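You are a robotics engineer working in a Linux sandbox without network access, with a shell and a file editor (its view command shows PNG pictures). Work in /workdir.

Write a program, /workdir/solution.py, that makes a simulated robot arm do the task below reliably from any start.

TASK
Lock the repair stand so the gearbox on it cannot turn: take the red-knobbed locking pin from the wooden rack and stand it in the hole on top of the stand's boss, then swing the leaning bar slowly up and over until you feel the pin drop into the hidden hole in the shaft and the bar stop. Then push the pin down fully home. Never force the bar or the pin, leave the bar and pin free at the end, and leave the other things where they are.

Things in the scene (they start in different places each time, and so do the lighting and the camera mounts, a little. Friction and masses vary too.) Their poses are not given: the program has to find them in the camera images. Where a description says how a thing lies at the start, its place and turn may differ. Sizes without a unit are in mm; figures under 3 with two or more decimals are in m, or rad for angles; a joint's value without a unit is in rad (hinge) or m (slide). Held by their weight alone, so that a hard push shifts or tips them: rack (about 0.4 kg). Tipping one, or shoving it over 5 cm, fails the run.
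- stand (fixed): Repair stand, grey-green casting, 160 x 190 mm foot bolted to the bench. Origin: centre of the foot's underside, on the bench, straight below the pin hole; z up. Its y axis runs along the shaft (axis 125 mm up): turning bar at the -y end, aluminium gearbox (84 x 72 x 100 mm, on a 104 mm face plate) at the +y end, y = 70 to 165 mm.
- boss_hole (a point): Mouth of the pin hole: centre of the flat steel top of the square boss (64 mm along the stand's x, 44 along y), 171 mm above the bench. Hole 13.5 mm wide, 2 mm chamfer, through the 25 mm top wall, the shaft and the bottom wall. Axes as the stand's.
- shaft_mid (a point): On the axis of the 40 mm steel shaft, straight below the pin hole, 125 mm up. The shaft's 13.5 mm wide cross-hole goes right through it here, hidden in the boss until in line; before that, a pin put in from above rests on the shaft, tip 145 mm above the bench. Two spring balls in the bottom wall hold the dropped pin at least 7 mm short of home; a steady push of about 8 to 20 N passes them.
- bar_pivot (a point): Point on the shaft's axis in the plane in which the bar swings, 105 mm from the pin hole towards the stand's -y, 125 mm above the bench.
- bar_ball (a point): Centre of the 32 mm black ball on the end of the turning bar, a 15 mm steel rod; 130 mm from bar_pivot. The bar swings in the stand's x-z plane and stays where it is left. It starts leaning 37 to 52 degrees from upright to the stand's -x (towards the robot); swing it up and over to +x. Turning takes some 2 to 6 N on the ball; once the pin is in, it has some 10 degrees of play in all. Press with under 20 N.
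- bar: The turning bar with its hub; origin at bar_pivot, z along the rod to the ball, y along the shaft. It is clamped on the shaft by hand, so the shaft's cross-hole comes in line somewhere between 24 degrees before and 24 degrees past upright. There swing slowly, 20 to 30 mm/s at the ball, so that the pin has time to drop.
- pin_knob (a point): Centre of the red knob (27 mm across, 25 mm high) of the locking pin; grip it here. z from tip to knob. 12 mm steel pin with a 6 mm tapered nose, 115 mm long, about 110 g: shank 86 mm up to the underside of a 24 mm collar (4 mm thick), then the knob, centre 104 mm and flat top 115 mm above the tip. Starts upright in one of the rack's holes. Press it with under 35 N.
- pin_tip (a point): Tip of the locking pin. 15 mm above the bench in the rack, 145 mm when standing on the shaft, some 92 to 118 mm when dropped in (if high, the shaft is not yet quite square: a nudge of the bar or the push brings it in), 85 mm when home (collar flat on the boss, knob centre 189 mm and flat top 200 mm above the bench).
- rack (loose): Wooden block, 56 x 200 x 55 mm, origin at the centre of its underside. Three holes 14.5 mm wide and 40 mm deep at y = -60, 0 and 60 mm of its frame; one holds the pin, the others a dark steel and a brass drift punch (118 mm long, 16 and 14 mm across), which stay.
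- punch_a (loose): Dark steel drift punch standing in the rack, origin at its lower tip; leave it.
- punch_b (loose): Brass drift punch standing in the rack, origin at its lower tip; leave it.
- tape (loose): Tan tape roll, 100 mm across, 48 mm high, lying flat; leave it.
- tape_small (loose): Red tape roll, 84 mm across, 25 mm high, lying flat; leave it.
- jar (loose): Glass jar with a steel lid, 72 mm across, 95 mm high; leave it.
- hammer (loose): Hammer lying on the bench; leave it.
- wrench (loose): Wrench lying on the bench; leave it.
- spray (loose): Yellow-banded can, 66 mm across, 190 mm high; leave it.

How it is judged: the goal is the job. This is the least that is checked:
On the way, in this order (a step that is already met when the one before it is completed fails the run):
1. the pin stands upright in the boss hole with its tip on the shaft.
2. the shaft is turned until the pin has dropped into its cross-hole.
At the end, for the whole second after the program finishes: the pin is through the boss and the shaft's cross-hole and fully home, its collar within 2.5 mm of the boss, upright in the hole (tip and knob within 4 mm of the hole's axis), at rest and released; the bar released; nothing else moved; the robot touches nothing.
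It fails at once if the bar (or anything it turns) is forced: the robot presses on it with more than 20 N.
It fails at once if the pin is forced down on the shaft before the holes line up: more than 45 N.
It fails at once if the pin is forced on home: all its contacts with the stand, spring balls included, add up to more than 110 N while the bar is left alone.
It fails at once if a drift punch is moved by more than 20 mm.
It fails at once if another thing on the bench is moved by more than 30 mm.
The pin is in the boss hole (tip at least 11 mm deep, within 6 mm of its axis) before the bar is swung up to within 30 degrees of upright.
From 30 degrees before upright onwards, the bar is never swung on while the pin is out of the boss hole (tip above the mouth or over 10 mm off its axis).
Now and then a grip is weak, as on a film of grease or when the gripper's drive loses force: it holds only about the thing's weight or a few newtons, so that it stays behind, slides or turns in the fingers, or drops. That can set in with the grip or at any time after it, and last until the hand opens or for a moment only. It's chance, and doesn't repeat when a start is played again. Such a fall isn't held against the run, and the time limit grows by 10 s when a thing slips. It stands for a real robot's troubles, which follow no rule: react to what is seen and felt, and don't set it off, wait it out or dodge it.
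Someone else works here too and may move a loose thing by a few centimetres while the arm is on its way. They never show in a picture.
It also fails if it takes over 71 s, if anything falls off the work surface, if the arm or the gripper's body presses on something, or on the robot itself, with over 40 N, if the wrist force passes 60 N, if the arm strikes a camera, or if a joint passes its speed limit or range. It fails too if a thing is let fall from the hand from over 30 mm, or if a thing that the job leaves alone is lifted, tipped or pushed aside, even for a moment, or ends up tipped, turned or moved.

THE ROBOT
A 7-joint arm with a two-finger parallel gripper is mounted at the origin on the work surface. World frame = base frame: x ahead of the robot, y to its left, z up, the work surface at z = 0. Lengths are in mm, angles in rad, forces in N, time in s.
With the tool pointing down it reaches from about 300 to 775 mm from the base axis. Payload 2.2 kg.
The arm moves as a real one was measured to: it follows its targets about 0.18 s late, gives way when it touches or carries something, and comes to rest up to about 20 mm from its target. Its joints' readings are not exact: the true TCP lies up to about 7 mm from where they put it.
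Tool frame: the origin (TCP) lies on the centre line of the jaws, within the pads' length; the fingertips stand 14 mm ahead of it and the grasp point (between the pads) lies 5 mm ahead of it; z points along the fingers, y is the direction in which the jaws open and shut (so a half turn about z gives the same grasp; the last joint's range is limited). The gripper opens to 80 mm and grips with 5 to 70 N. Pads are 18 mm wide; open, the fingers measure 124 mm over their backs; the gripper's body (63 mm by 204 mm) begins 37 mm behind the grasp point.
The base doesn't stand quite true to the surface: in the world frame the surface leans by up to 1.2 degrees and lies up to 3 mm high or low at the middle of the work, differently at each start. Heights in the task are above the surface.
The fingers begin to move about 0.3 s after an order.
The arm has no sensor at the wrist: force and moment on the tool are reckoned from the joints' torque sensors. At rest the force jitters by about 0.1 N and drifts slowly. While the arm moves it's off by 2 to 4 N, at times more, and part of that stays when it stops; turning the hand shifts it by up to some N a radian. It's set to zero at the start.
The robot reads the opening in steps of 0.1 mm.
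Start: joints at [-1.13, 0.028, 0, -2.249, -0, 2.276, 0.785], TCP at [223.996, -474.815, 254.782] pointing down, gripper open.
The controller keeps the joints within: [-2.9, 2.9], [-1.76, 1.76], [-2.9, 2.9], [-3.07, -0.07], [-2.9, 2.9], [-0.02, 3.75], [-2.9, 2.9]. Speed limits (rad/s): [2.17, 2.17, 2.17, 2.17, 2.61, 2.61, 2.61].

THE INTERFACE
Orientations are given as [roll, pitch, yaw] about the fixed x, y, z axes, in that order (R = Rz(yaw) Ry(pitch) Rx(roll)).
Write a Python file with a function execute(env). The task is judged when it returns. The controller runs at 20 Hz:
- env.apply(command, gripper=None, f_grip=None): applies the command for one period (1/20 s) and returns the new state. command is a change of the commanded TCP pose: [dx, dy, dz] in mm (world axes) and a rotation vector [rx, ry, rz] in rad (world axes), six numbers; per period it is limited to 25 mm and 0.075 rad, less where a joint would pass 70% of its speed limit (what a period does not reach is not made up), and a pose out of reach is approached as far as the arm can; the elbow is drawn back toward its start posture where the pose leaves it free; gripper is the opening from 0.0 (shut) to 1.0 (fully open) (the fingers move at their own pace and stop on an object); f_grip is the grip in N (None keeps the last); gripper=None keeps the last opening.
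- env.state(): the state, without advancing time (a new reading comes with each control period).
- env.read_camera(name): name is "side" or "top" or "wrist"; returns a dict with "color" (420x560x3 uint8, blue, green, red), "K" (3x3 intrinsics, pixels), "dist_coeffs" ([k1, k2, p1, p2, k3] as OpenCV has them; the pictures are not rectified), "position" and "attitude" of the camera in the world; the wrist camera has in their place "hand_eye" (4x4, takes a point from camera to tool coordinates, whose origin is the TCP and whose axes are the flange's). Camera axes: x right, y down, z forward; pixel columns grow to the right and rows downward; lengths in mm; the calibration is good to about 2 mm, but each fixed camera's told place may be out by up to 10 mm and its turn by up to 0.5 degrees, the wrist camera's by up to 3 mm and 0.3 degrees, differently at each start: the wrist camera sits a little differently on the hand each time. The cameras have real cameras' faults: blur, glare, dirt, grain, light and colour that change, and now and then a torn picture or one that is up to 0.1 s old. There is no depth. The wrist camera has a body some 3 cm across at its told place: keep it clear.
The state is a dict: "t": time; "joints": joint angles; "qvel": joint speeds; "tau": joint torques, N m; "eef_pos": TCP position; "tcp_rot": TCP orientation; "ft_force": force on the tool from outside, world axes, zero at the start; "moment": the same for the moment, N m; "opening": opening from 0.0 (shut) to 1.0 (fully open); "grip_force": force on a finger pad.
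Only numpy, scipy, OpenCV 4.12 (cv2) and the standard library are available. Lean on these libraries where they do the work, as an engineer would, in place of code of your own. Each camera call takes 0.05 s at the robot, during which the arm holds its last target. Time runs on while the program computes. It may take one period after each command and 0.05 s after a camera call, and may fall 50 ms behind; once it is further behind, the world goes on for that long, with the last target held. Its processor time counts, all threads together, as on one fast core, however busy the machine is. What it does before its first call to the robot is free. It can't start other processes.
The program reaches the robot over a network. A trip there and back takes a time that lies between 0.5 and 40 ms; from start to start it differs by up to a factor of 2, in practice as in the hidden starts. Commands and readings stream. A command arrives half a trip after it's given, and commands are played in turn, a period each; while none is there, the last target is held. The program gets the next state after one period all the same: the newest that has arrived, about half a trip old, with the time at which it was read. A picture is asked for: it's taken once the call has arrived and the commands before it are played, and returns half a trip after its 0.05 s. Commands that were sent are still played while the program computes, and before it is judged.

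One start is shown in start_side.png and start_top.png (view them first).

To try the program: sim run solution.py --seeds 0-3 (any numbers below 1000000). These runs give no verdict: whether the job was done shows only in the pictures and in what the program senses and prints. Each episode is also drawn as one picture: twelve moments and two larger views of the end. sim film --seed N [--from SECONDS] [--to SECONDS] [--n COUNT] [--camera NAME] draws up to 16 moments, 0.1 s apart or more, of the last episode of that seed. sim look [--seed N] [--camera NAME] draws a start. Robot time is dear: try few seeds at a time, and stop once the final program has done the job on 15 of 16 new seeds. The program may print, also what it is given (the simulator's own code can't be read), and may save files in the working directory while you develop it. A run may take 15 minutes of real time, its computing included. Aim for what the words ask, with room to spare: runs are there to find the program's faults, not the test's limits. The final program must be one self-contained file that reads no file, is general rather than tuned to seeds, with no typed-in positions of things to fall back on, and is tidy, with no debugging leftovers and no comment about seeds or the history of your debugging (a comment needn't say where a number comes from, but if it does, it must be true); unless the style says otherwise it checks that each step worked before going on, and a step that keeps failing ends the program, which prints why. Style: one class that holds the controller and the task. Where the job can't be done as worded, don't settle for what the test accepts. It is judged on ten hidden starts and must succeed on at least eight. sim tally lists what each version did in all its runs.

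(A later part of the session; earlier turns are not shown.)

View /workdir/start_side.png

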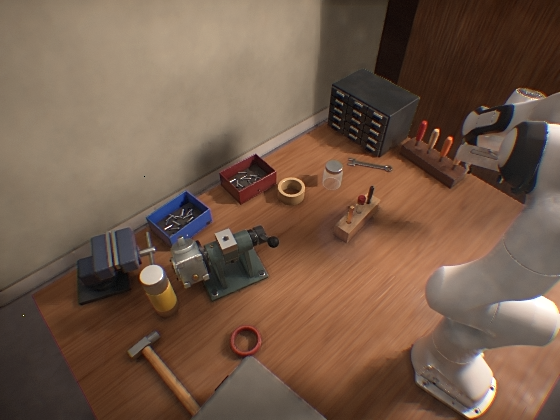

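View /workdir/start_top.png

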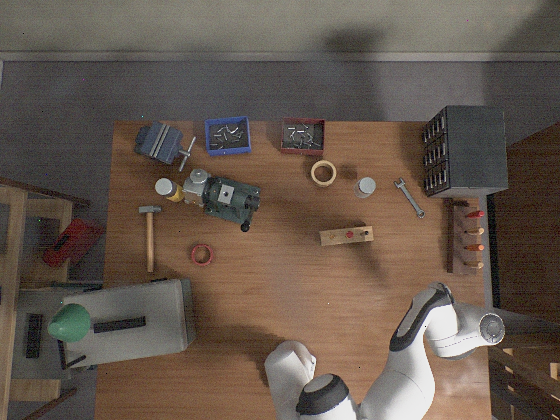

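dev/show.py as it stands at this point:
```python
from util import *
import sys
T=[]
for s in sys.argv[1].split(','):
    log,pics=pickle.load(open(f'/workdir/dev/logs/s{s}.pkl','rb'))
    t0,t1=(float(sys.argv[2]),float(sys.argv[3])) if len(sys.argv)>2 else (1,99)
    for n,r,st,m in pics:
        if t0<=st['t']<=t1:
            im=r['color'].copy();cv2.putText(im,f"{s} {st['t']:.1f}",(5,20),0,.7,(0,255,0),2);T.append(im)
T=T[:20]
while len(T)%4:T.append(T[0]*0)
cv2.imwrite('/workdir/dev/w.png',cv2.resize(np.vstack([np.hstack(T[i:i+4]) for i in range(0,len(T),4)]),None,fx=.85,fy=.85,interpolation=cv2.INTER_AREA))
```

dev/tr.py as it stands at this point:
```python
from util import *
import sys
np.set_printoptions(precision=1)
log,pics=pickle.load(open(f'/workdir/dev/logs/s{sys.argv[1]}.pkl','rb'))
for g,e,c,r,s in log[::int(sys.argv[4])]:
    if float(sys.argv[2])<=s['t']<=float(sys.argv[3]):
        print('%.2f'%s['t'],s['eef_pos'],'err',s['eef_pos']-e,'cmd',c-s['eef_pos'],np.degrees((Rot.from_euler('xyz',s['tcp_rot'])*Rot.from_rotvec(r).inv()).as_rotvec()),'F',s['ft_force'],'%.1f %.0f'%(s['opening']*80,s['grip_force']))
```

```bash
cd /workdir/dev; python3 show.py 1 1 22; python3 tr.py 0 4.5 9 4; echo; python3 tr.py 0 15 18 3; echo; python3 tr.py 0 23.5 32 3; echo; python3 tr.py 0 35.5 39.5 1; echo;  python3 tr.py 1 4.3 9 4; python3 tr.py 1 15 18 2
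```

View /workdir/dev/w.png

View /workdir/pics/film_24_1.png

```text
4.63 [ 478.1 -310.8  163.3] err [-0.3 -0.  -0.5] cmd [ 1.  -0.9  0.3] [-0.1  0.3 -0. ] F [ 2.7 -2.2 -0.6] 56.0 0
4.83 [ 477.9 -310.8  162.2] err [-0.5 -0.2  4. ] cmd [  1.3  -0.2 -13.2] [ 0.   0.2 -0.1] F [ 2.9 -2.  -0.5] 56.0 0
5.03 [ 478.5 -310.4  150.7] err [ 0.1 -0.1  6. ] cmd [  0.8   0.4 -21.9] [-0.   0.1 -0. ] F [ 3.9 -2.1  1.2] 56.0 0
5.23 [ 478.7 -308.5  129.1] err [ 0.3  1.3 -0.7] cmd [  0.5  -1.5 -12.4] [0.  0.2 0.1] F [ 3.7 -1.3 -1. ] 56.0 0
5.43 [ 478.3 -308.1  114.5] err [-0.2  1.5 -7.6] cmd [-0.5 -2.3  6.9] [0.  0.3 0.2] F [ 3.1 -3.8 -1.3] 56.0 0
5.63 [ 477.9 -309.4  114.7] err [-0.6  0.2 -5.1] cmd [-1.6 -0.  11.7] [-0.1  0.2  0.1] F [ 2.4 -1.7 -1.6] 56.0 0
5.83 [ 478.9 -310.2  118.1] err [ 0.4 -0.7 -1.2] cmd [-3.1  1.5  7.3] [-0.3 -0.   0. ] F [ 2.9 -0.5 -1.7] 56.0 0
6.03 [ 479.1 -310.1  118.4] err [ 0.6 -0.6 -0.7] cmd [-3.5  1.6  6.8] [-0.1 -0.2 -0.2] F [ 3.4 -0.9 -1.7] 56.0 0
6.23 [ 479.1 -310.   118.4] err [ 0.7 -0.5 -0.7] cmd [-3.7  1.6  6.9] [-0.1 -0.2 -0.1] F [ 3.8 -1.3 -2.2] 56.0 0
6.43 [ 479.1 -310.   118.4] err [ 0.7 -0.5 -0.7] cmd [-3.9  1.8  7.1] [-0.1 -0.2 -0.1] F [ 3.9 -0.9 -1.9] 56.0 0
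6.70 [ 479.  -310.1  118.4] err [ 0.5 -0.6 -0.7] cmd [-3.9  2.1  7.3] [-0.1 -0.2 -0.1] F [ 3.7 -0.3 -1.9] 56.0 0
6.90 [ 479.  -310.   118.3] err [ 0.5 -0.5 -0.8] cmd [-3.8  2.2  7.5] [-0.1 -0.1 -0. ] F [ 3.1 -0.1 -1.5] 56.0 0
7.10 [ 479.  -309.8  118.3] err [ 0.5 -0.3 -0.8] cmd [-3.9  2.   7.8] [-0.1 -0.1 -0. ] F [ 2.4 -0.1 -1.8] 41.1 0
7.30 [ 478.9 -309.8  118.2] err [ 0.4 -0.3 -0.9] cmd [-3.9  2.   8.1] [-0.  -0.1 -0. ] F [ 3.2 -0.5 -1.7] 25.6 40
7.56 [ 478.8 -309.9  118.2] err [ 0.3 -0.4 -1.9] cmd [-3.9  2.3 11.3] [-0.  -0.1 -0. ] F [ 3.6 -0.6 -2. ] 25.8 29
7.76 [ 478.3 -309.3  119.6] err [-0.1  0.2 -7.1] cmd [-3.2  1.7 23.1] [ 0.1  0.1 -0. ] F [ 4.5 -0.3 -3.3] 25.8 29
7.96 [ 478.2 -309.3  130.7] err [-0.3  0.2 -7.6] cmd [-2.6  1.9 28.4] [ 0.2  0.1 -0.1] F [ 1.3 -2.8 -2.2] 25.8 29
8.16 [ 478.2 -309.2  148.8] err [-0.3  0.3 -3.2] cmd [-2.   1.4 23.7] [ 0.  0. -0.] F [ 3.8 -2.1 -2.7] 25.8 29
8.36 [ 477.6 -308.6  163.6] err [-0.8  0.9 -0.8] cmd [ 0.9 -0.9 18.6] [ 0.  0. -0.] F [ 3.1 -2.8 -1.7] 25.8 29
8.56 [ 478.1 -309.2  172.7] err [-0.3  0.3  1. ] cmd [ 2.4 -1.6 13.2] [ 0.   0.1 -0. ] F [ 2.5 -0.3 -1.3] 25.8 29
8.76 [ 479.8 -310.4  177.5] err [  1.3  -0.9 -11.2] cmd [-0.1  0.3 41.8] [ 0.1  0.2 -0. ] F [ 3.9 -1.7 -4.1] 25.8 29
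8.96 [ 481.1 -311.8  205.5] err [  2.6  -2.3 -23.5] cmd [-2.4  2.6 76.3] [ 0.2  0.6 -0.1] F [ 2.2 -3.3 -3.8] 25.8 29

15.05 [639.2  52.4 296.1] err [-0.3  0.9 -0.4] cmd [-4.6 -0.9  6.4] [-0.   0.1 -0. ] F [ 2.6 -1.9 -1.6] 25.8 29
15.26 [639.3  51.8 296. ] err [-0.2  0.2  0.5] cmd [-2.5 -0.2  1.7] [-0.   0.1 -0. ] F [ 2.3 -2.4 -1.2] 25.8 29
15.41 [638.6  51.3 295. ] err [-0.8 -0.3  2.1] cmd [ 0.1  0.7 -4.1] [-0.   0.2 -0. ] F [ 1.7 -2.5 -2.6] 25.8 29
15.56 [638.   51.4 291.1] err [-1.4 -0.2  1.6] cmd [ 1.7  0.8 -4.9] [-0.   0.3 -0. ] F [ 3.  -3.3 -2.2] 25.8 29
15.71 [638.7  51.9 285.3] err [-0.7  0.2 -0.5] cmd [ 1.   0.1 -2.2] [-0.1  0.2  0. ] F [ 5.3  0.  -0.6] 25.8 29
15.86 [639.3  51.8 280.7] err [-0.1  0.2 -1.5] cmd [ 0.2 -0.1 -0.4] [-0.1  0.2  0. ] F [ 0.9 -0.9 -1.6] 25.8 29
16.01 [639.5  51.6 278.3] err [ 0.1 -0.1 -0.2] cmd [-0.1  0.3 -1.7] [-0.1  0.2 -0. ] F [ 2.3  0.4 -1.1] 25.8 29
16.16 [639.1  51.6 275.7] err [-0.3 -0.1  1. ] cmd [ 0.3  0.3 -3.8] [-0.   0.1 -0. ] F [ 2.1 -0.8 -2.2] 25.8 29
16.31 [639.   51.7 271.5] err [-0.4  0.1  0.5] cmd [ 0.7  0.2 -3.4] [-0.   0.1 -0. ] F [ 1.2 -1.8 -1. ] 25.8 29
16.46 [639.   51.8 266.8] err [-0.4  0.2 -0.4] cmd [ 0.6 -0.1 -2.1] [-0.   0.1  0. ] F [ 3.9 -1.5 -1.9] 25.8 29
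16.61 [639.2  51.7 262.7] err [-0.2  0.1 -0.8] cmd [ 0.5 -0.1 -1.4] [-0.1  0.1  0. ] F [ 3.3 -0.3 -2.2] 25.8 29
16.76 [639.2  51.7 259.4] err [-0.2  0.  -0.3] cmd [ 0.5 -0.  -1.9] [-0.1  0.1 -0. ] F [ 2.2 -0.3 -3.2] 25.8 29
16.91 [639.1  51.6 256.1] err [-0.3  0.   0.1] cmd [ 0.6 -0.  -2.5] [-0.   0.1  0. ] F [ 3.9 -3.  -1.8] 25.8 29
17.06 [639.1  51.6 252.3] err [-0.3 -0.   0.1] cmd [ 0.7  0.  -2.5] [-0.   0.1  0. ] F [ 3.1 -0.9  2. ] 25.8 29
17.21 [639.8  51.7 251.6] err [0.3 0.1 2.8] cmd [-0.2 -0.1 -5.4] [-0.  -0.1  0. ] F [ 2.2 -0.9  2.1] 25.8 29
17.36 [639.6  51.7 250.6] err [0.2 0.1 3.2] cmd [-0.2 -0.2 -5.5] [-0.  -0.2  0. ] F [ 2.5 -2.4  1.3] 25.6 29
17.57 [639.7  51.7 250.3] err [0.3 0.  3.5] cmd [-0.3 -0.1 -5.8] [ 0.  -0.2 -0. ] F [ 1.8 -4.1  2.1] 25.5 40
17.73 [639.7  51.6 250.3] err [0.3 0.  3.7] cmd [-0.4 -0.1 -6.6] [ 0.  -0.2 -0. ] F [ 1.4 -3.8  1.9] 25.5 40
17.88 [639.3  51.6 249.2] err [-0.1 -0.   2.7] cmd [-0.1 -0.  -6.2] [-0.  -0.1 -0. ] F [ 2.2 -2.4 -2.5] 30.9 0

23.55 [497.9  -8.2 220.2] err [-3.2  1.5 17. ] cmd [  3.4  -2.2 -29.1] [ 0.6  0.3 -0. ] F [ 3.7 -2.3  1.4] 56.0 0
23.70 [498.   -9.6 219.5] err [-3.1  0.2 16.3] cmd [  3.9  -0.1 -28.7] [ 0.5  0.3 -0.2] F [ 2.3 -4.   1.4] 56.0 0
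23.85 [498.2  -8.9 218.8] err [-2.9  0.9 15.7] cmd [  4.2  -0.9 -28.5] [ 0.5  0.2 -0. ] F [ 3.7 -3.5  0.4] 56.0 0
24.06 [498.6  -8.8 218.2] err [-3.7  1.4 14.4] cmd [ 10.7  -3.7 -24.9] [0.4 0.1 0. ] F [ 3.7 -3.  -1.1] 56.0 0
24.21 [500.7 -10.3 219.3] err [-6.4  1.6 12.8] cmd [ 20.6  -6.5 -21.5] [ 0.3  0.  -0.1] F [ 3.5 -2.  -0.1] 56.0 0
24.36 [509.1 -15.7 225.1] err [-2.3 -2.2 14.7] cmd [ 16.   -1.4 -24.1] [-0.6 -1.4 -0.5] F [ 4.7 -2.3  1.7] 56.0 0
24.51 [514.9 -19.  229.8] err [-0.7 -4.  14.8] cmd [ 13.3   2.3 -24.8] [-1.4 -1.6 -0.2] F [2.1 0.2 0.3] 56.0 0
24.66 [517.9 -20.  232.9] err [-1.8 -3.4 13.1] cmd [ 14.7   2.4 -23.4] [-1.3 -1.2 -0.1] F [ 0.5 -1.2  0.2] 56.0 1
24.81 [519.8 -20.3 234.4] err [-4.4 -2.1  9.9] cmd [ 19.2   0.8 -19.6] [-1.  -0.8  0. ] F [-0.1 -1.4 -0.7] 56.0 1
24.96 [523.9 -21.4 238. ] err [-5.  -1.6  9.1] cmd [ 21.1   0.3 -18.8] [-1.1 -0.8 -0.1] F [-0.7 -2.6 -0.6] 56.0 2
25.11 [529.5 -22.  243. ] err [-4.3 -0.3  9.8] cmd [ 20.9  -1.2 -20.5] [-0.9 -1.  -0.2] F [ 1.4 -2.  -0.9] 56.0 1
25.26 [535.2 -21.7 247.2] err [-3.7  1.8 10.1] cmd [ 20.8  -4.4 -21.9] [-0.5 -1.1 -0.2] F [-0.2 -3.  -0.4] 56.0 1
25.41 [541.  -23.5 251.3] err [-3.2  1.9 10.5] cmd [ 20.9  -1.9 -23.5] [-0.6 -1.1  0.4] F [ 1.4 -0.1  1.3] 56.0 2
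25.56 [547.6 -25.6 255.8] err [-1.8  1.7 11.6] cmd [ 18.9  -1.9 -26.5] [-0.5 -1.1  0.6] F [-1.2 -2.2  1.5] 56.0 2
25.71 [553.3 -27.6 258.3] err [-0.1  1.2 11.9] cmd [ 15.9  -2.  -28.8] [ 0.  -0.7  0.5] F [-0.6 -0.8  3.1] 56.0 1
25.86 [557.2 -29.1 258.7] err [ 0.4  0.9 10.4] cmd [ 14.8  -0.5 -28.2] [ 0.4 -0.6  0.3] F [-1.1 -0.2  0.7] 56.0 1
26.01 [559.7 -29.8 258.6] err [-0.3  1.4  8.8] cmd [ 15.8  -1.1 -26.9] [ 0.3 -0.6  0.4] F [ 0.3 -1.2  3.3] 56.0 1
26.16 [562.4 -30.6 259.9] err [-0.8  1.7  8.6] cmd [ 16.8  -1.9 -27.4] [ 0.1 -0.5  0.3] F [ 0.8 -3.5 -0.3] 56.0 1
26.31 [565.8 -31.8 261.5] err [-0.6  1.7  9. ] cmd [ 16.8  -2.3 -28.8] [ 0.  -0.6  0.1] F [-0.1 -2.3 -0.6] 56.0 1
26.46 [569.3 -33.  262.3] err [-0.2  1.7  8.5] cmd [ 16.5  -2.6 -29.3] [-0.  -0.7 -0.1] F [ 0.  -2.7  0. ] 56.0 1
26.61 [572.8 -34.1 262.5] err [0.1 1.7 7.6] cmd [ 16.2  -3.  -28.9] [-0.  -0.7 -0.3] F [-0.2 -2.7 -0.6] 56.0 1
26.76 [576.3 -35.5 262.8] err [0.3 1.6 6.9] cmd [ 15.9  -3.1 -28.6] [-0.2 -0.7 -0.5] F [ 1.6 -2.5 -0.3] 56.0 1
26.91 [579.8 -36.9 263.2] err [0.5 1.4 6.4] cmd [ 15.6  -3.6 -28.8] [-0.3 -0.7 -0.7] F [ 0.5 -1.1  0.3] 56.0 1
27.06 [583.3 -38.4 263.5] err [0.7 1.  5.9] cmd [ 15.3  -4.3 -28.7] [-0.6 -0.7 -0.5] F [ 1.8 -0.5 -1.2] 56.0 1
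27.21 [586.9 -40.5 263.5] err [0.9 0.1 5.1] cmd [ 14.9  -3.2 -27.8] [-0.7 -0.7  0.1] F [ 0.8  0.6 -0. ] 56.0 1
27.36 [590.3 -42.4 263.9] err [ 1.  -0.5  4.8] cmd [ 14.6  -2.2 -27.4] [-0.5 -0.6  0.1] F [ 1.6 -2.  -0.9] 56.0 1
27.51 [593.6 -43.6 264.7] err [ 1.  -0.5  5.1] cmd [ 14.4  -2.  -27.8] [-0.5 -0.6  0.1] F [0.7 0.  0.5] 56.0 1
27.66 [596.8 -44.7 265.4] err [ 0.7 -0.3  5.3] cmd [ 14.6  -2.2 -28.2] [-0.5 -0.6  0.1] F [ 0.3 -0.3 -0.7] 56.0 1
27.81 [600.1 -45.8 266. ] err [ 0.6 -0.2  5.6] cmd [ 14.6  -2.4 -28.7] [-0.5 -0.6  0.1] F [-0.8 -2.   0.5] 56.0 1
27.96 [603.4 -47.1 266.3] err [ 0.6 -0.3  5.7] cmd [ 14.6  -2.2 -28.9] [-0.4 -0.5  0.1] F [-0.4 -1.6  0.6] 56.0 1
28.11 [606.9 -48.5 266.4] err [ 0.6 -0.5  5.5] cmd [ 14.4  -1.9 -28.8] [-0.4 -0.5  0. ] F [ 1.  -0.6  0.9] 56.0 1
28.26 [610.3 -49.9 266.4] err [ 0.6 -0.6  5.5] cmd [ 14.2  -1.6 -28.8] [-0.3 -0.4  0. ] F [ 0.8 -0.8  0.2] 56.0 1
28.41 [613.7 -51.1 266.5] err [ 0.6 -0.6  5.6] cmd [ 14.1  -1.5 -29. ] [-0.3 -0.3  0. ] F [ 2.5 -1.   0.1] 56.0 1
28.56 [617.1 -52.3 266.5] err [ 0.6 -0.6  5.7] cmd [ 14.   -1.4 -29.2] [-0.2 -0.3  0. ] F [ 2.3 -2.1 -0.2] 56.0 1
28.71 [620.5 -53.6 266.3] err [ 0.6 -0.6  5.7] cmd [ 13.8  -1.3 -29.3] [-0.2 -0.2  0. ] F [2.8 0.7 0.1] 56.0 1
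28.86 [623.9 -54.8 266.1] err [ 0.6 -0.6  5.6] cmd [ 13.6  -1.2 -29.3] [-0.2 -0.1  0. ] F [ 0.  -0.2 -0.7] 56.0 1
29.01 [627.3 -56.  265.7] err [ 0.7 -0.5  5.6] cmd [ 13.5  -1.1 -29.4] [-0.1 -0.1 -0. ] F [ 1.1 -1.6  0.9] 56.0 1
29.16 [630.6 -57.2 265.3] err [ 0.6 -0.5  5.7] cmd [ 13.4  -1.  -29.5] [-0.1 -0.1 -0. ] F [ 1.  -3.   0.5] 56.0 1
29.31 [634.  -58.3 264.8] err [ 0.6 -0.4  5.7] cmd [ 13.3  -1.  -29.6] [-0.1 -0.1 -0. ] F [ 2.1 -1.8 -0.3] 56.0 1
29.46 [637.3 -59.5 264.2] err [ 0.6 -0.4  5.7] cmd [ 13.2  -1.  -29.7] [-0.1 -0.   0. ] F [ 2.  -1.7 -1.4] 56.0 1
29.61 [640.7 -60.7 263.4] err [ 0.6 -0.4  5.7] cmd [ 13.1  -1.  -29.9] [-0.1 -0.1  0. ] F [ 0.9 -1.  -1.8] 56.0 1
29.76 [644.1 -61.9 262.5] err [ 0.7 -0.4  5.6] cmd [ 13.   -0.9 -30. ] [-0.1 -0.1  0. ] F [ 1.6 -0.3 -0.1] 56.0 1
29.91 [647.4 -63.2 261.4] err [ 0.8 -0.4  5.3] cmd [ 12.8  -0.8 -29.8] [-0.1 -0.1  0. ] F [ 0.6 -0.  -0.6] 56.0 1
30.06 [650.9 -64.5 260.2] err [ 1.  -0.5  5.1] cmd [ 12.3  -0.5 -29.6] [-0.1 -0.2  0. ] F [ 2.5 -2.9 -0.3] 56.0 1
30.21 [653.9 -65.5 259.2] err [ 0.8 -0.4  5.2] cmd [ 12.2  -0.5 -29.8] [-0.  -0.1  0. ] F [ 1.8 -1.   0.1] 56.0 1
30.36 [656.9 -66.5 258.3] err [ 0.6 -0.2  5.5] cmd [ 12.7  -0.7 -30.4] [-0.  -0.1  0. ] F [ 3.1 -1.5 -1.1] 56.0 1
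30.51 [660.1 -67.6 257.1] err [ 0.6 -0.2  5.6] cmd [ 12.7  -0.8 -30.9] [-0.  -0.2  0. ] F [ 2.5 -1.4  0. ] 56.0 1
30.66 [663.4 -68.8 255.4] err [ 0.8 -0.2  5.2] cmd [ 12.4  -0.7 -30.5] [-0.  -0.2  0. ] F [ 1.4 -1.4  0.5] 56.0 1
30.81 [666.5 -69.8 254. ] err [ 0.9 -0.2  5.3] cmd [ 12.   -0.7 -30.6] [-0.  -0.2  0. ] F [ 2.3 -0.9  1.7] 56.0 1
30.96 [668.8 -70.5 253.2] err [0.1 0.2 6. ] cmd [ 12.9  -1.2 -31.8] [ 0.  -0.1  0. ] F [-0.5 -1.6  1.7] 56.0 2
31.11 [670.4 -71.  252.5] err [-1.3  0.9  7. ] cmd [ 15.5  -2.2 -33.7] [0.  0.1 0. ] F [-1.6 -1.1  2.3] 56.0 3
31.26 [671.7 -71.4 251.9] err [-3.   1.5  8.2] cmd [ 18.1  -3.3 -35.4] [0.1 0.2 0. ] F [-1.5 -0.5  2.5] 56.0 4
31.41 [672.8 -71.7 251.4] err [-4.9  2.3  9.5] cmd [ 21.4  -4.7 -37.4] [0.1 0.4 0. ] F [-3.6  0.7  4.1] 56.0 5
31.56 [673.4 -71.8 251.8] err [ 4.  -1.3  0.3] cmd [-9.8  5.7 -4.7] [0.2 0.7 0. ] F [-4.3 -0.5 -2.7] 56.0 3
31.77 [668.7 -69.  266.5] err [ 3.1  0.2 13.2] cmd [ -8.4   3.4 -18.3] [-0.  -0.1  0. ] F [ 3.  -1.9 -0.7] 56.0 0
31.93 [666.2 -68.2 276.1] err [ 2.   0.5 11.4] cmd [-1.9  1.5 -7.6] [-0.1 -0.6 -0. ] F [ 5.  -1.4 -1.1] 56.0 0

35.54 [639.5  51.3 230.2] err [ 0.1 -0.4  2.1] cmd [  1.4   2.1 -26.7] [-0.1  0.  -0.1] F [ 2.2 -3.4 -1.5] 0.4 0
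35.59 [639.5  51.4 230.2] err [ 0.1 -0.2  2.2] cmd [  1.6   1.9 -26.9] [-0.2  0.  -0.1] F [ 2.2 -3.7 -1. ] 0.4 0
35.64 [639.5  51.5 230.2] err [ 0.  -0.1  2.2] cmd [  1.6   1.7 -26.9] [-0.2  0.  -0.1] F [ 2.8 -3.1 -1.5] 0.4 0
35.69 [639.5  51.5 230.2] err [ 0.1 -0.1  2.2] cmd [  1.6   1.7 -26.9] [-0.2  0.  -0.1] F [ 2.7 -3.1 -1.3] 0.4 0
35.74 [639.5  51.4 230.2] err [ 0.1 -0.2  2.2] cmd [  1.6   1.8 -26.9] [-0.2  0.  -0.1] F [ 2.1 -3.2 -1.3] 0.4 0
35.79 [639.5  51.3 230.2] err [ 0.1 -0.3  2.2] cmd [  1.5   2.  -26.9] [-0.1  0.  -0.1] F [ 1.6 -3.4 -1.1] 0.4 0
35.84 [639.5  51.2 230.2] err [ 0.1 -0.4  2.2] cmd [  1.5   2.2 -26.9] [-0.1  0.  -0.1] F [ 1.  -3.6 -0.8] 0.4 0
35.89 [639.5  51.1 230.2] err [ 0.1 -0.5  2.2] cmd [  1.5   2.4 -26.9] [-0.   0.  -0.1] F [ 1.2 -3.4 -0.5] 0.4 0
35.94 [639.5  51.  230.2] err [ 0.1 -0.6  2.2] cmd [  1.5   2.6 -26.9] [ 0.   0.  -0.1] F [ 1.4 -3.6 -0.2] 0.4 0
35.99 [639.5  51.  230.2] err [ 0.1 -0.7  2.2] cmd [  1.5   2.8 -26.8] [ 0.1  0.  -0.1] F [ 1.7 -3.3  0.4] 0.4 0
36.04 [639.5  51.  230.2] err [ 0.1 -0.7  2.2] cmd [  1.5   2.9 -26.8] [ 0.1  0.  -0.1] F [ 1.8 -3.4  0.6] 0.4 0
36.09 [639.5  51.  230.1] err [ 0.1 -0.6  2.5] cmd [  1.5   2.9 -28.1] [ 0.1  0.  -0.1] F [ 1.9 -3.3  0.8] 0.4 0
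36.14 [639.5  51.1 230.1] err [ 0.1 -0.5  3.1] cmd [  1.5   2.9 -29.5] [ 0.   0.  -0.1] F [ 2.2 -2.9  0.6] 0.4 0
36.19 [639.5  51.3 230.1] err [ 0.  -0.3  3.9] cmd [  1.5   2.7 -31. ] [ 0.   0.  -0.1] F [ 3.1 -2.9  0.6] 0.4 0
36.24 [639.5  51.5 230.1] err [ 0.1 -0.1  4.8] cmd [  1.5   2.4 -32.6] [ 0.   0.  -0.1] F [ 3.5 -2.6  0.1] 0.4 0
36.29 [639.5  51.7 230.1] err [0.1 0.1 5.8] cmd [  1.5   2.1 -34.2] [-0.  0. -0.] F [ 2.9 -2.  -0.7] 0.4 0
36.34 [639.5  51.9 229.9] err [0.1 0.3 6.6] cmd [  1.5   1.8 -35.7] [-0. -0. -0.] F [ 2.5 -2.5 -0.7] 0.4 0
36.39 [639.3  52.  229.3] err [-0.1  0.3  7.2] cmd [  1.6   1.6 -36.7] [-0.  -0.1 -0. ] F [ 2.2 -2.9 -0.7] 0.4 0
36.44 [639.1  52.  228.4] err [-0.3  0.4  7.4] cmd [  1.9   1.5 -37.3] [-0.  -0.1 -0. ] F [ 1.4 -1.6  0.1] 0.4 1
36.49 [639.3  52.  228.1] err [-0.2  0.4  8.4] cmd [  1.9   1.4 -38.5] [-0.1 -0.1 -0. ] F [ 0.4 -1.   3.4] 0.4 2
36.54 [639.3  52.1 228.1] err [-0.2  0.5  9.6] cmd [  1.8   1.2 -40.1] [-0.1 -0.1  0. ] F [ 0.8 -1.3  3.6] 0.4 2
36.59 [639.3  52.1 228.1] err [-0.2  0.5 10.7] cmd [  1.9   1.1 -41.9] [-0.1 -0.1  0. ] F [ 0.5 -1.1  4.6] 0.4 3
36.64 [639.3  52.1 228.1] err [-0.2  0.5 11.9] cmd [  1.9   1.  -43.6] [-0.1 -0.1  0. ] F [-0.3 -1.   5.5] 0.4 3
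36.69 [639.3  52.1 228. ] err [ 0.  0. -0.] cmd [  0.8   3.5 -28.7] [-0.1 -0.2  0. ] F [-0.9 -0.9  6.8] 0.4 4
36.74 [639.3  52.1 228. ] err [ 0.   0.1 -0. ] cmd [  0.9   3.5 -29.9] [-0.1 -0.2  0. ] F [-0.9 -1.3  7. ] 0.4 4
36.79 [639.3  52.2 228.2] err [0.  0.2 0.2] cmd [  0.9   3.3 -31.1] [-0.1 -0.2 -0. ] F [ 0.6 -2.   2.4] 0.4 1
36.84 [639.3  52.3 228.2] err [ 0.   0.2 -0. ] cmd [  0.9   3.2 -31.6] [-0.  -0.2 -0.1] F [ 1.5 -2.   3.3] 0.4 2
36.89 [639.2  52.2 228.2] err [-0.   0.1 -0. ] cmd [  1.1   3.1 -32.7] [-0.  -0.2 -0.1] F [ 2.3 -1.7  3.8] 0.4 2
36.94 [639.2  52.2 228.1] err [-0.1  0.1 -0. ] cmd [  1.2   3.1 -33.7] [ 0.  -0.1 -0.1] F [ 2.8 -1.4  3.8] 0.4 2
36.99 [639.1  52.2 228.1] err [-0.1  0.1 -0. ] cmd [  1.4   3.1 -34.9] [ 0.  -0.1 -0.2] F [ 3.1 -1.7  3.5] 0.4 2
37.04 [639.1  52.2 228.1] err [-0.2  0.1 -0. ] cmd [  1.7   3.  -36. ] [ 0.1 -0.1 -0.2] F [ 3.5 -1.7  3.1] 0.4 2
37.09 [639.1  52.2 228.1] err [-0.2  0.1 -0. ] cmd [  1.9   3.  -37.2] [ 0.1 -0.1 -0.2] F [ 3.7 -1.6  3.7] 0.4 2
37.14 [639.   52.1 228.1] err [-0.2  0.  -0. ] cmd [  2.2   3.  -38.4] [ 0.1 -0.1 -0.2] F [ 3.8 -1.9  4.1] 0.4 2
37.19 [639.   52.1 228.1] err [-0.2  0.  -0. ] cmd [  2.4   2.9 -39.5] [ 0.1 -0.1 -0.2] F [ 4.1 -2.1  4.2] 0.4 2
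37.24 [639.   52.1 228. ] err [-0.2  0.  -0. ] cmd [  2.4   2.8 -40.7] [ 0.1 -0.1 -0.2] F [ 3.9 -2.3  4.9] 0.4 3
37.29 [639.   52.1 228. ] err [-0.3  0.  -0. ] cmd [  2.4   2.8 -42. ] [ 0.  -0.1 -0.2] F [ 3.9 -2.3  5.5] 0.4 3
37.34 [639.   52.1 228. ] err [-0.3  0.  -0. ] cmd [  2.4   2.8 -43.2] [ 0.  -0.1 -0.2] F [ 4.1 -2.6  6. ] 0.4 3
37.39 [639.   52.1 227.9] err [-0.3  0.  -0. ] cmd [  2.3   2.7 -44.5] [ 0.  -0.1 -0.1] F [ 3.9 -2.8  7. ] 0.4 4
37.44 [639.   52.1 227.9] err [-0.3  0.1 -0. ] cmd [  2.3   2.7 -45.7] [ 0.  -0.1 -0.1] F [ 4.3 -2.7  7.6] 0.4 4
37.49 [639.   52.1 227.8] err [-0.3  0.  -0.1] cmd [  2.3   2.7 -46.9] [ 0.  -0.1 -0.1] F [ 4.4 -3.   7.8] 0.4 4
37.54 [639.   52.1 227.7] err [-0.3  0.  -0.1] cmd [  2.3   2.7 -48.1] [ 0.  -0.1 -0. ] F [ 4.2 -2.8  8.2] 0.4 4
37.59 [639.   52.1 227.5] err [-0.3  0.  -0.1] cmd [  2.3   2.7 -49.4] [ 0. -0. -0.] F [ 3.9 -3.1  9.2] 0.4 5
37.64 [639.   52.1 227.4] err [-0.3  0.  -0.1] cmd [  2.2   2.7 -50.6] [ 0. -0. -0.] F [ 3.6 -3.5  9.7] 0.4 5
37.69 [639.   52.2 227.4] err [-0.3  0.1 -0.1] cmd [  2.1   2.7 -51.7] [-0. -0. -0.] F [ 3.  -3.5 10.1] 0.4 5
37.74 [639.   52.2 227.1] err [-0.3  0.1 -0.2] cmd [  2.    2.6 -52.6] [-0.  0. -0.] F [ 3.5 -3.9 10.8] 0.4 5
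37.79 [639.   52.2 226.7] err [-0.3  0.1 -0.4] cmd [  1.9   2.5 -53.7] [-0.   0.1 -0. ] F [ 3.6 -3.4 10.6] 0.4 5
37.84 [638.9  52.2 225.9] err [-0.4  0.1 -0.8] cmd [  1.8   2.5 -54.7] [-0.   0.1 -0. ] F [ 4.8 -3.   8.7] 0.4 4
37.89 [638.7  52.1 224.4] err [-0.6 -0.  -1.6] cmd [  1.8   2.6 -55.5] [-0.   0.3 -0. ] F [ 5.1 -3.5  7.1] 0.4 3
37.94 [638.3  51.7 221.8] err [-1.  -0.4 -2.5] cmd [  1.9   2.9 -56.6] [-0.1  0.5 -0. ] F [ 5.7 -1.   3.9] 0.4 3
37.99 [638.7  52.  220.6] err [-0.6 -0.1 -1.2] cmd [ -0.    2.7 -59.4] [-0.   0.5 -0. ] F [ 3.9 -0.7  7.4] 0.4 4
38.04 [638.7  52.4 220.6] err [-0.5  0.3 -0.1] cmd [ -1.6   2.1 -61.9] [ 0.   0.5 -0. ] F [ 2.2 -1.6 11. ] 0.4 6
38.09 [638.7  52.4 220.5] err [-0.5  0.4 -0.1] cmd [ -2.5   1.8 -63. ] [ 0.   0.5 -0. ] F [ 0.5 -1.8 13.5] 0.4 7
38.14 [638.7  52.4 220.4] err [-0.5  0.4 -0.1] cmd [ -3.    1.7 -64. ] [ 0.   0.5 -0. ] F [-0.4 -2.5 16.1] 0.4 9
38.19 [638.8  52.4 220.4] err [-0.5  0.4 -0. ] cmd [ -3.2   1.6 -64.9] [ 0.   0.5 -0. ] F [-0.5 -2.8 17.2] 0.4 9
38.24 [638.8  52.5 220.4] err [-0.5  0.4 -0. ] cmd [ -3.5   1.5 -65.8] [-0.   0.5 -0. ] F [-0.4 -3.  18.1] 0.4 9
38.29 [638.8  52.5 220.4] err [-0.5  0.4 -0. ] cmd [ -3.7   1.4 -66.7] [-0.   0.5 -0. ] F [-0.5 -2.8 18.9] 0.4 10
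38.34 [638.8  52.5 220.3] err [-0.5  0.4 -0. ] cmd [ -3.9   1.4 -67.7] [-0.   0.5 -0. ] F [-0.4 -2.8 19.4] 0.4 10
38.39 [638.7  52.5 220.3] err [-0.5  0.4 -0. ] cmd [ -4.2   1.3 -68.6] [-0.   0.5 -0. ] F [-0.8 -2.8 20.2] 0.4 11
38.44 [638.7  52.5 220.3] err [-0.5  0.4 -0. ] cmd [ -4.4   1.2 -69.5] [-0.   0.5  0. ] F [-0.7 -2.9 21. ] 0.4 11
38.49 [638.7  52.5 220.3] err [-0.5  0.4 -0. ] cmd [ -4.7   1.1 -70.4] [-0.   0.5  0. ] F [-1.1 -2.8 21.7] 0.4 11
38.54 [638.7  52.5 220.3] err [-0.5  0.4 -0. ] cmd [ -4.9   1.  -71.3] [-0.   0.5  0. ] F [-1.1 -2.7 21.8] 0.4 11
38.59 [638.7  52.5 220.2] err [-0.5  0.4 -0. ] cmd [ -5.2   0.9 -72.2] [-0.   0.5  0. ] F [-1.5 -2.9 22.5] 0.4 12
38.64 [638.7  52.5 220.2] err [-0.5  0.4 -0. ] cmd [ -5.4   0.9 -73.1] [-0.   0.5  0. ] F [-1.7 -2.6 23.3] 0.4 12
38.69 [638.7  52.5 220.2] err [-0.5  0.4 -0. ] cmd [ -5.6   0.8 -74.1] [-0.   0.4  0. ] F [-1.6 -2.4 23.6] 0.4 12
38.74 [638.7  52.5 220.2] err [-0.6  0.4 -0. ] cmd [ -5.8   0.7 -75. ] [-0.   0.4  0. ] F [-1.5 -2.4 24.2] 0.4 13
38.79 [638.7  52.5 220.2] err [-0.6  0.4 -0. ] cmd [ -6.    0.6 -76. ] [-0.   0.4  0. ] F [-1.4 -2.9 24.2] 0.4 13
38.84 [638.7  52.5 220.1] err [-0.6  0.4 -0. ] cmd [ -6.2   0.6 -76.9] [-0.   0.4  0. ] F [-1.7 -2.8 24.8] 0.4 13
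38.89 [638.7  52.5 220.1] err [-0.6  0.4 -0. ] cmd [ -6.3   0.5 -77.9] [-0.   0.3  0. ] F [-1.2 -2.8 25.4] 0.4 13
38.94 [638.6  52.5 220.1] err [-0.   0.  -0.4] cmd [ -3.6   1.7 -54.1] [-0.   0.3  0. ] F [-1.  -2.1 25.6] 0.4 14
38.99 [638.7  52.5 220.3] err [ 0.   0.  -1.7] cmd [ -1.    2.7 -30.4] [-0.   0.3  0. ] F [ 0.1 -1.7 21.1] 0.4 11
39.04 [638.8  52.5 220.7] err [ 0.1  0.  -4.1] cmd [ 1.6  3.5 -7. ] [-0.   0.2  0. ] F [ 3.3 -1.9  9.3] 0.4 5
39.09 [638.9  52.5 221.2] err [ 0.2  0.1 -7.5] cmd [1.8 3.5 3.6] [-0.1  0.2  0. ] F [ 4.  -0.6 -0.3] 0.4 0
39.14 [639.3  52.7 222.6] err [  0.6   0.2 -11.1] cmd [ 1.3  3.3 11.5] [-0.   0.1  0. ] F [ 3.  -0.6 -2.7] 0.4 0
39.19 [639.9  52.9 226.4] err [  1.3   0.4 -12.8] cmd [ 0.4  3.  16.6] [-0. -0. -0.] F [ 2.7 -2.6 -3.8] 0.4 0
39.24 [640.6  53.1 233. ] err [  1.9   0.7 -11.9] cmd [-0.6  2.5 17. ] [ 0.  -0.1 -0. ] F [ 1.9 -2.3 -1.8] 0.4 0
39.29 [641.   53.3 241.7] err [ 2.4  0.8 -8.4] cmd [-1.5  2.2 12.3] [ 0.1 -0.2 -0.1] F [ 4.  -2.5 -2.1] 0.4 0
39.34 [641.2  53.3 251.7] err [ 2.5  0.9 -2.6] cmd [-2.   1.9  2.6] [ 0.1 -0.2 -0.2] F [ 2.5  0.2 -2. ] 0.4 0
39.39 [641.   53.3 261.7] err [2.4 0.9 4.4] cmd [ -2.6   1.7 -10.1] [ 0.2 -0.3 -0.2] F [ 4.3 -2.2  1.1] 0.4 0
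39.44 [640.5  53.3 270.5] err [ 1.9  0.8 11. ] cmd [ -3.1   1.5 -22.7] [ 0.2 -0.4 -0.3] F [ 3.7 -3.6  1.3] 0.4 0
39.49 [639.8  53.2 276.8] err [ 1.1  0.7 15.7] cmd [ -2.5   1.5 -33.8] [ 0.2 -0.5 -0.3] F [ 2.8 -0.8  0.4] 0.4 0

4.44 [ 518.6 -401.5  162.9] err [ 0.6 -0.2  0.7] cmd [-1.5  1.  -2.7] [ 0.   0.1 -0.1] F [-1.8  0.5 -2.1] 56.0 0
4.64 [ 517.9 -400.7  159.3] err [-0.   0.5  7. ] cmd [ -0.6  -0.7 -19.3] [ 0.   0.2 -0.1] F [-1.2 -0.4  1.7] 56.0 0
4.84 [ 517.  -400.7  141.2] err [-0.7  0.3  3.8] cmd [  0.3  -0.8 -18.6] [-0.   0.2 -0.1] F [ 0.3 -0.   1.8] 56.0 0
5.04 [ 516.6 -400.4  120.5] err [-0.9  0.5 -4.9] cmd [ 0.7 -1.1 -1.9] [ 0.   0.3 -0. ] F [-0.3  2.2  0.4] 56.0 0
5.24 [ 516.4 -400.4  114.7] err [-1.   0.5 -6.7] cmd [-0.4  0.2 11.7] [0.  0.3 0. ] F [-0.8  2.6  1.5] 56.0 0
5.44 [ 517.4 -400.8  117.9] err [ 0.   0.1 -2.4] cmd [-2.2  1.5  9.5] [ 0. -0. -0.] F [-1.4 -0.6  1.6] 56.0 0
5.64 [ 517.9 -401.2  119.9] err [ 0.5 -0.4 -0.1] cmd [-3.1  2.1  6.4] [-0.1 -0.2 -0.1] F [-1.7  0.4  0.2] 56.0 0
5.90 [ 518.  -401.2  119.8] err [ 0.5 -0.3 -0.1] cmd [-3.1  2.   6.4] [-0.1 -0.1 -0. ] F [-2.1  0.4  0.4] 56.0 0
6.10 [ 518.  -401.1  119.8] err [ 0.6 -0.3 -0.1] cmd [-3.1  1.9  6.4] [-0.1 -0.2 -0. ] F [-2.3  0.6  0.4] 50.5 0
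6.30 [ 517.8 -401.4  119.8] err [ 0.4 -0.5 -0.1] cmd [-2.8  2.2  6.5] [-0.1 -0.2 -0. ] F [-3.4  0.9  0.2] 31.3 0
6.56 [ 517.8 -401.2  119.7] err [ 0.4 -0.3 -0.2] cmd [-2.9  2.   6.9] [-0.1 -0.1 -0. ] F [-2.4  1.4  0.5] 25.6 31
6.76 [ 517.6 -401.2  119.8] err [ 0.2 -0.3 -3.6] cmd [-2.8  2.2 15. ] [-0.1 -0.1 -0. ] F [-2.   0.7 -0.3] 25.6 27
6.96 [ 517.  -400.6  123.3] err [-0.4  0.3 -9.4] cmd [-2.3  1.8 28. ] [ 0.1  0.  -0.1] F [ 1.   1.1 -0.9] 25.6 27
7.16 [ 517.  -400.7  139. ] err [-0.4  0.2 -6.8] cmd [-2.   1.7 27.9] [ 0.1 -0.  -0.1] F [-1.8  0.9 -2.9] 25.6 27
7.36 [ 516.8 -400.4  157.4] err [-0.7  0.5 -2. ] cmd [ 0.1  0.  21. ] [ 0.  -0.1 -0.1] F [-1.2 -1.  -0.5] 25.6 27
7.56 [ 517.  -400.6  169.3] err [-0.4  0.3 -0.1] cmd [ 2.  -1.5 15.5] [ 0.1  0.  -0.1] F [-0.8  0.2 -0.8] 25.6 27
7.76 [ 518.6 -401.9  174.9] err [ 1.2 -1.  -3.3] cmd [-0.4  0.5 22.5] [ 0.   0.  -0.1] F [1.1 0.3 0.3] 25.6 27
7.96 [ 518.8 -402.2  186. ] err [  1.4  -1.3 -20.9] cmd [-1.1  1.3 63.9] [ 0.2  0.2 -0.1] F [ 1.1 -0.7 -2.3] 25.6 27
8.16 [ 519.8 -403.5  236.3] err [  2.4  -2.7 -19.3] cmd [-3.2  3.8 75.6] [ 0.3  0.3 -0.2] F [ 1.1  0.1 -3.2] 25.8 27
8.36 [ 517.7 -401.9  306.2] err [ 0.3 -1.  -3.7] cmd [-1.5  2.7 53.9] [-0.   0.  -0.2] F [-1.7 -1.1  0.1] 25.8 27
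8.56 [ 515.1 -399.1  358. ] err [-2.3  1.8  5.9] cmd [ 2.6 -1.3 26.8] [-0.1 -0.1 -0.1] F [-1.2  0.9  0.3] 25.8 27
8.82 [ 516.  -399.7  380.1] err [-1.9 -0.7 11.3] cmd [ 2.7  7.8 -3. ] [-0.1 -0.1 -0.2] F [-1.4  1.6 -0.7] 25.8 27
15.04 [689.6 185.9 290.1] err [ 0.1  1.3 -0.4] cmd [-4.2 -2.8  7.6] [-0.   0.1 -0.1] F [-0.9  1.  -1.8] 25.8 27
15.14 [689.9 184.8 290.1] err [ 0.4  0.2 -0.4] cmd [-4.4 -1.5  7.6] [ 0.   0.1 -0.1] F [-0.7 -0.9 -0.2] 25.8 27
15.24 [690.1 184.1 290. ] err [ 0.5 -0.6 -0.4] cmd [-4.6 -0.3  7.6] [ 0.   0.1 -0.1] F [-0.1  0.4 -2.2] 25.8 27
15.34 [690.1 184.  290. ] err [ 0.6 -0.7 -0.4] cmd [-4.6  0.3  7.5] [ 0.   0.1 -0.1] F [-0.2  0.4 -2.4] 25.8 27
15.50 [689.9 184.7 290. ] err [ 0.4  0.  -0.5] cmd [-4.4 -0.5  7.6] [-0.   0.1  0. ] F [ 0.7 -0.3 -2. ] 25.8 27
15.60 [689.8 185.3 289.9] err [0.2 0.6 0.4] cmd [-3.9 -1.3  4.6] [-0.1  0.1  0. ] F [-0.4 -0.3 -2.5] 25.8 27
15.70 [689.5 185.3 289.4] err [-0.   0.6  1.6] cmd [-3.2 -1.6  1.6] [-0.1  0.1  0. ] F [-1.2 -0.1 -1.9] 25.8 27
15.80 [689.3 184.9 287.7] err [-0.2  0.3  2. ] cmd [-2.4 -1.2 -0.4] [-0.1  0.1 -0. ] F [-1.   0.9 -2. ] 25.8 27
15.90 [689.  184.4 285.1] err [-0.5 -0.3  1.7] cmd [-1.3 -0.3 -1.4] [-0.   0.1 -0.1] F [-1.9  1.4 -3.2] 25.8 27
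16.00 [688.6 183.8 282.2] err [-0.9 -0.8  1.1] cmd [ 0.1  0.7 -2. ] [-0.   0.2 -0.1] F [-1.4 -0.3 -0.5] 25.8 27
16.10 [688.3 183.7 279.4] err [-1.2 -1.   0.8] cmd [ 1.2  1.4 -2.4] [-0.   0.2 -0. ] F [-0.5 -1.   0.2] 25.8 27
16.20 [688.5 184.  276.6] err [-1.  -0.7  0.4] cmd [ 1.1  1.3 -2. ] [-0.1  0.2 -0. ] F [-1.1  0.2 -0.2] 25.8 27
16.30 [688.9 184.5 273.5] err [-0.6 -0.2 -0.1] cmd [ 0.6  0.7 -1.2] [-0.1  0.1  0. ] F [-0.4  1.8 -1.1] 25.8 27
16.40 [689.6 185.  272.2] err [0.1 0.3 1. ] cmd [-0.2 -0.1 -2.3] [-0.1 -0.   0. ] F [-0.8 -0.5  1. ] 25.6 27
16.50 [689.9 185.1 272. ] err [0.4 0.5 3.3] cmd [-0.7 -0.6 -5.8] [-0.  -0.1  0. ] F [-0.6  0.1  1.6] 25.6 27
16.67 [690.2 185.  271.6] err [ 0.2 -0.1 -0.1] cmd [-1.2  1.2  6.6] [ 0.1 -0.2 -0.1] F [-2.5  0.7  6.3] 25.3 40
16.77 [690.3 185.  271.9] err [ 0.3 -0.2  0.1] cmd [-0.9  1.4  6.6] [ 0.  -0.2 -0.1] F [-1.3  0.2  1.6] 25.3 40
16.87 [690.1 185.7 271.9] err [0.1 0.6 0.1] cmd [-0.2  0.6  6.7] [-0.1 -0.2  0. ] F [-0.8  1.6  1.3] 25.3 40
16.97 [689.7 186.6 271.9] err [-0.3  1.4  0.2] cmd [ 1.1 -0.8  6.6] [-0.2 -0.2  0.1] F [-1.3  0.5  0.2] 27.0 0
17.07 [689.4 186.6 271.9] err [-0.6  1.4  0.2] cmd [ 2.2 -1.4  6.4] [-0.2 -0.1  0.1] F [-0.9  0.5  0.4] 35.3 0
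17.17 [689.6 185.7 272.2] err [-0.4  0.6  0.5] cmd [ 2.3 -0.7  5.7] [-0.3 -0.1  0. ] F [-0.8  2.   1.5] 45.0 0
17.27 [689.9 185.1 272.5] err [-0.2 -0.1  0.8] cmd [2.2 0.  4.8] [-0.2 -0.1 -0.1] F [-0.9  1.7  0.8] 53.8 0
17.37 [689.9 185.  272.6] err [-0.1 -0.2  0.9] cmd [2.4 0.2 4.3] [-0.1 -0.1 -0.1] F [ 0.3  1.5 -0.2] 55.8 0
17.47 [689.9 185.1 272.6] err [-0.2 -0.1  0.4] cmd [2.2 0.  6.2] [ 0.  -0.  -0.1] F [0.1 1.4 0.4] 55.9 0
17.57 [689.8 185.1 272.7] err [-0.2 -0.  -3.7] cmd [-0.5 -0.7 20.8] [ 0. -0. -0.] F [-0.2  1.3 -0.1] 56.0 0
17.67 [690.1 185.1 275.2] err [  0.1  -0.  -10.1] cmd [-0.8 -0.6 36. ] [ 0.  0. -0.] F [-0.4  1.4 -1.7] 56.0 0
17.77 [690.7 185.1 284.1] err [  0.7  -0.  -12.3] cmd [-1.7 -0.6 42.9] [-0.   0.1 -0. ] F [-0.3  2.1 -0.3] 56.0 0
17.87 [691.1 185.  299.8] err [ 1.  -0.2 -6.1] cmd [-2.5 -0.3 32.6] [-0.   0.1 -0.1] F [ 0.8  0.2 -0.6] 56.0 0
17.97 [690.8 184.8 316.5] err [ 0.7 -0.3  5.4] cmd [-2.8 -0.2 11.4] [ 0.1 -0.  -0.1] F [-0.   1.1 -0.6] 56.0 0
```

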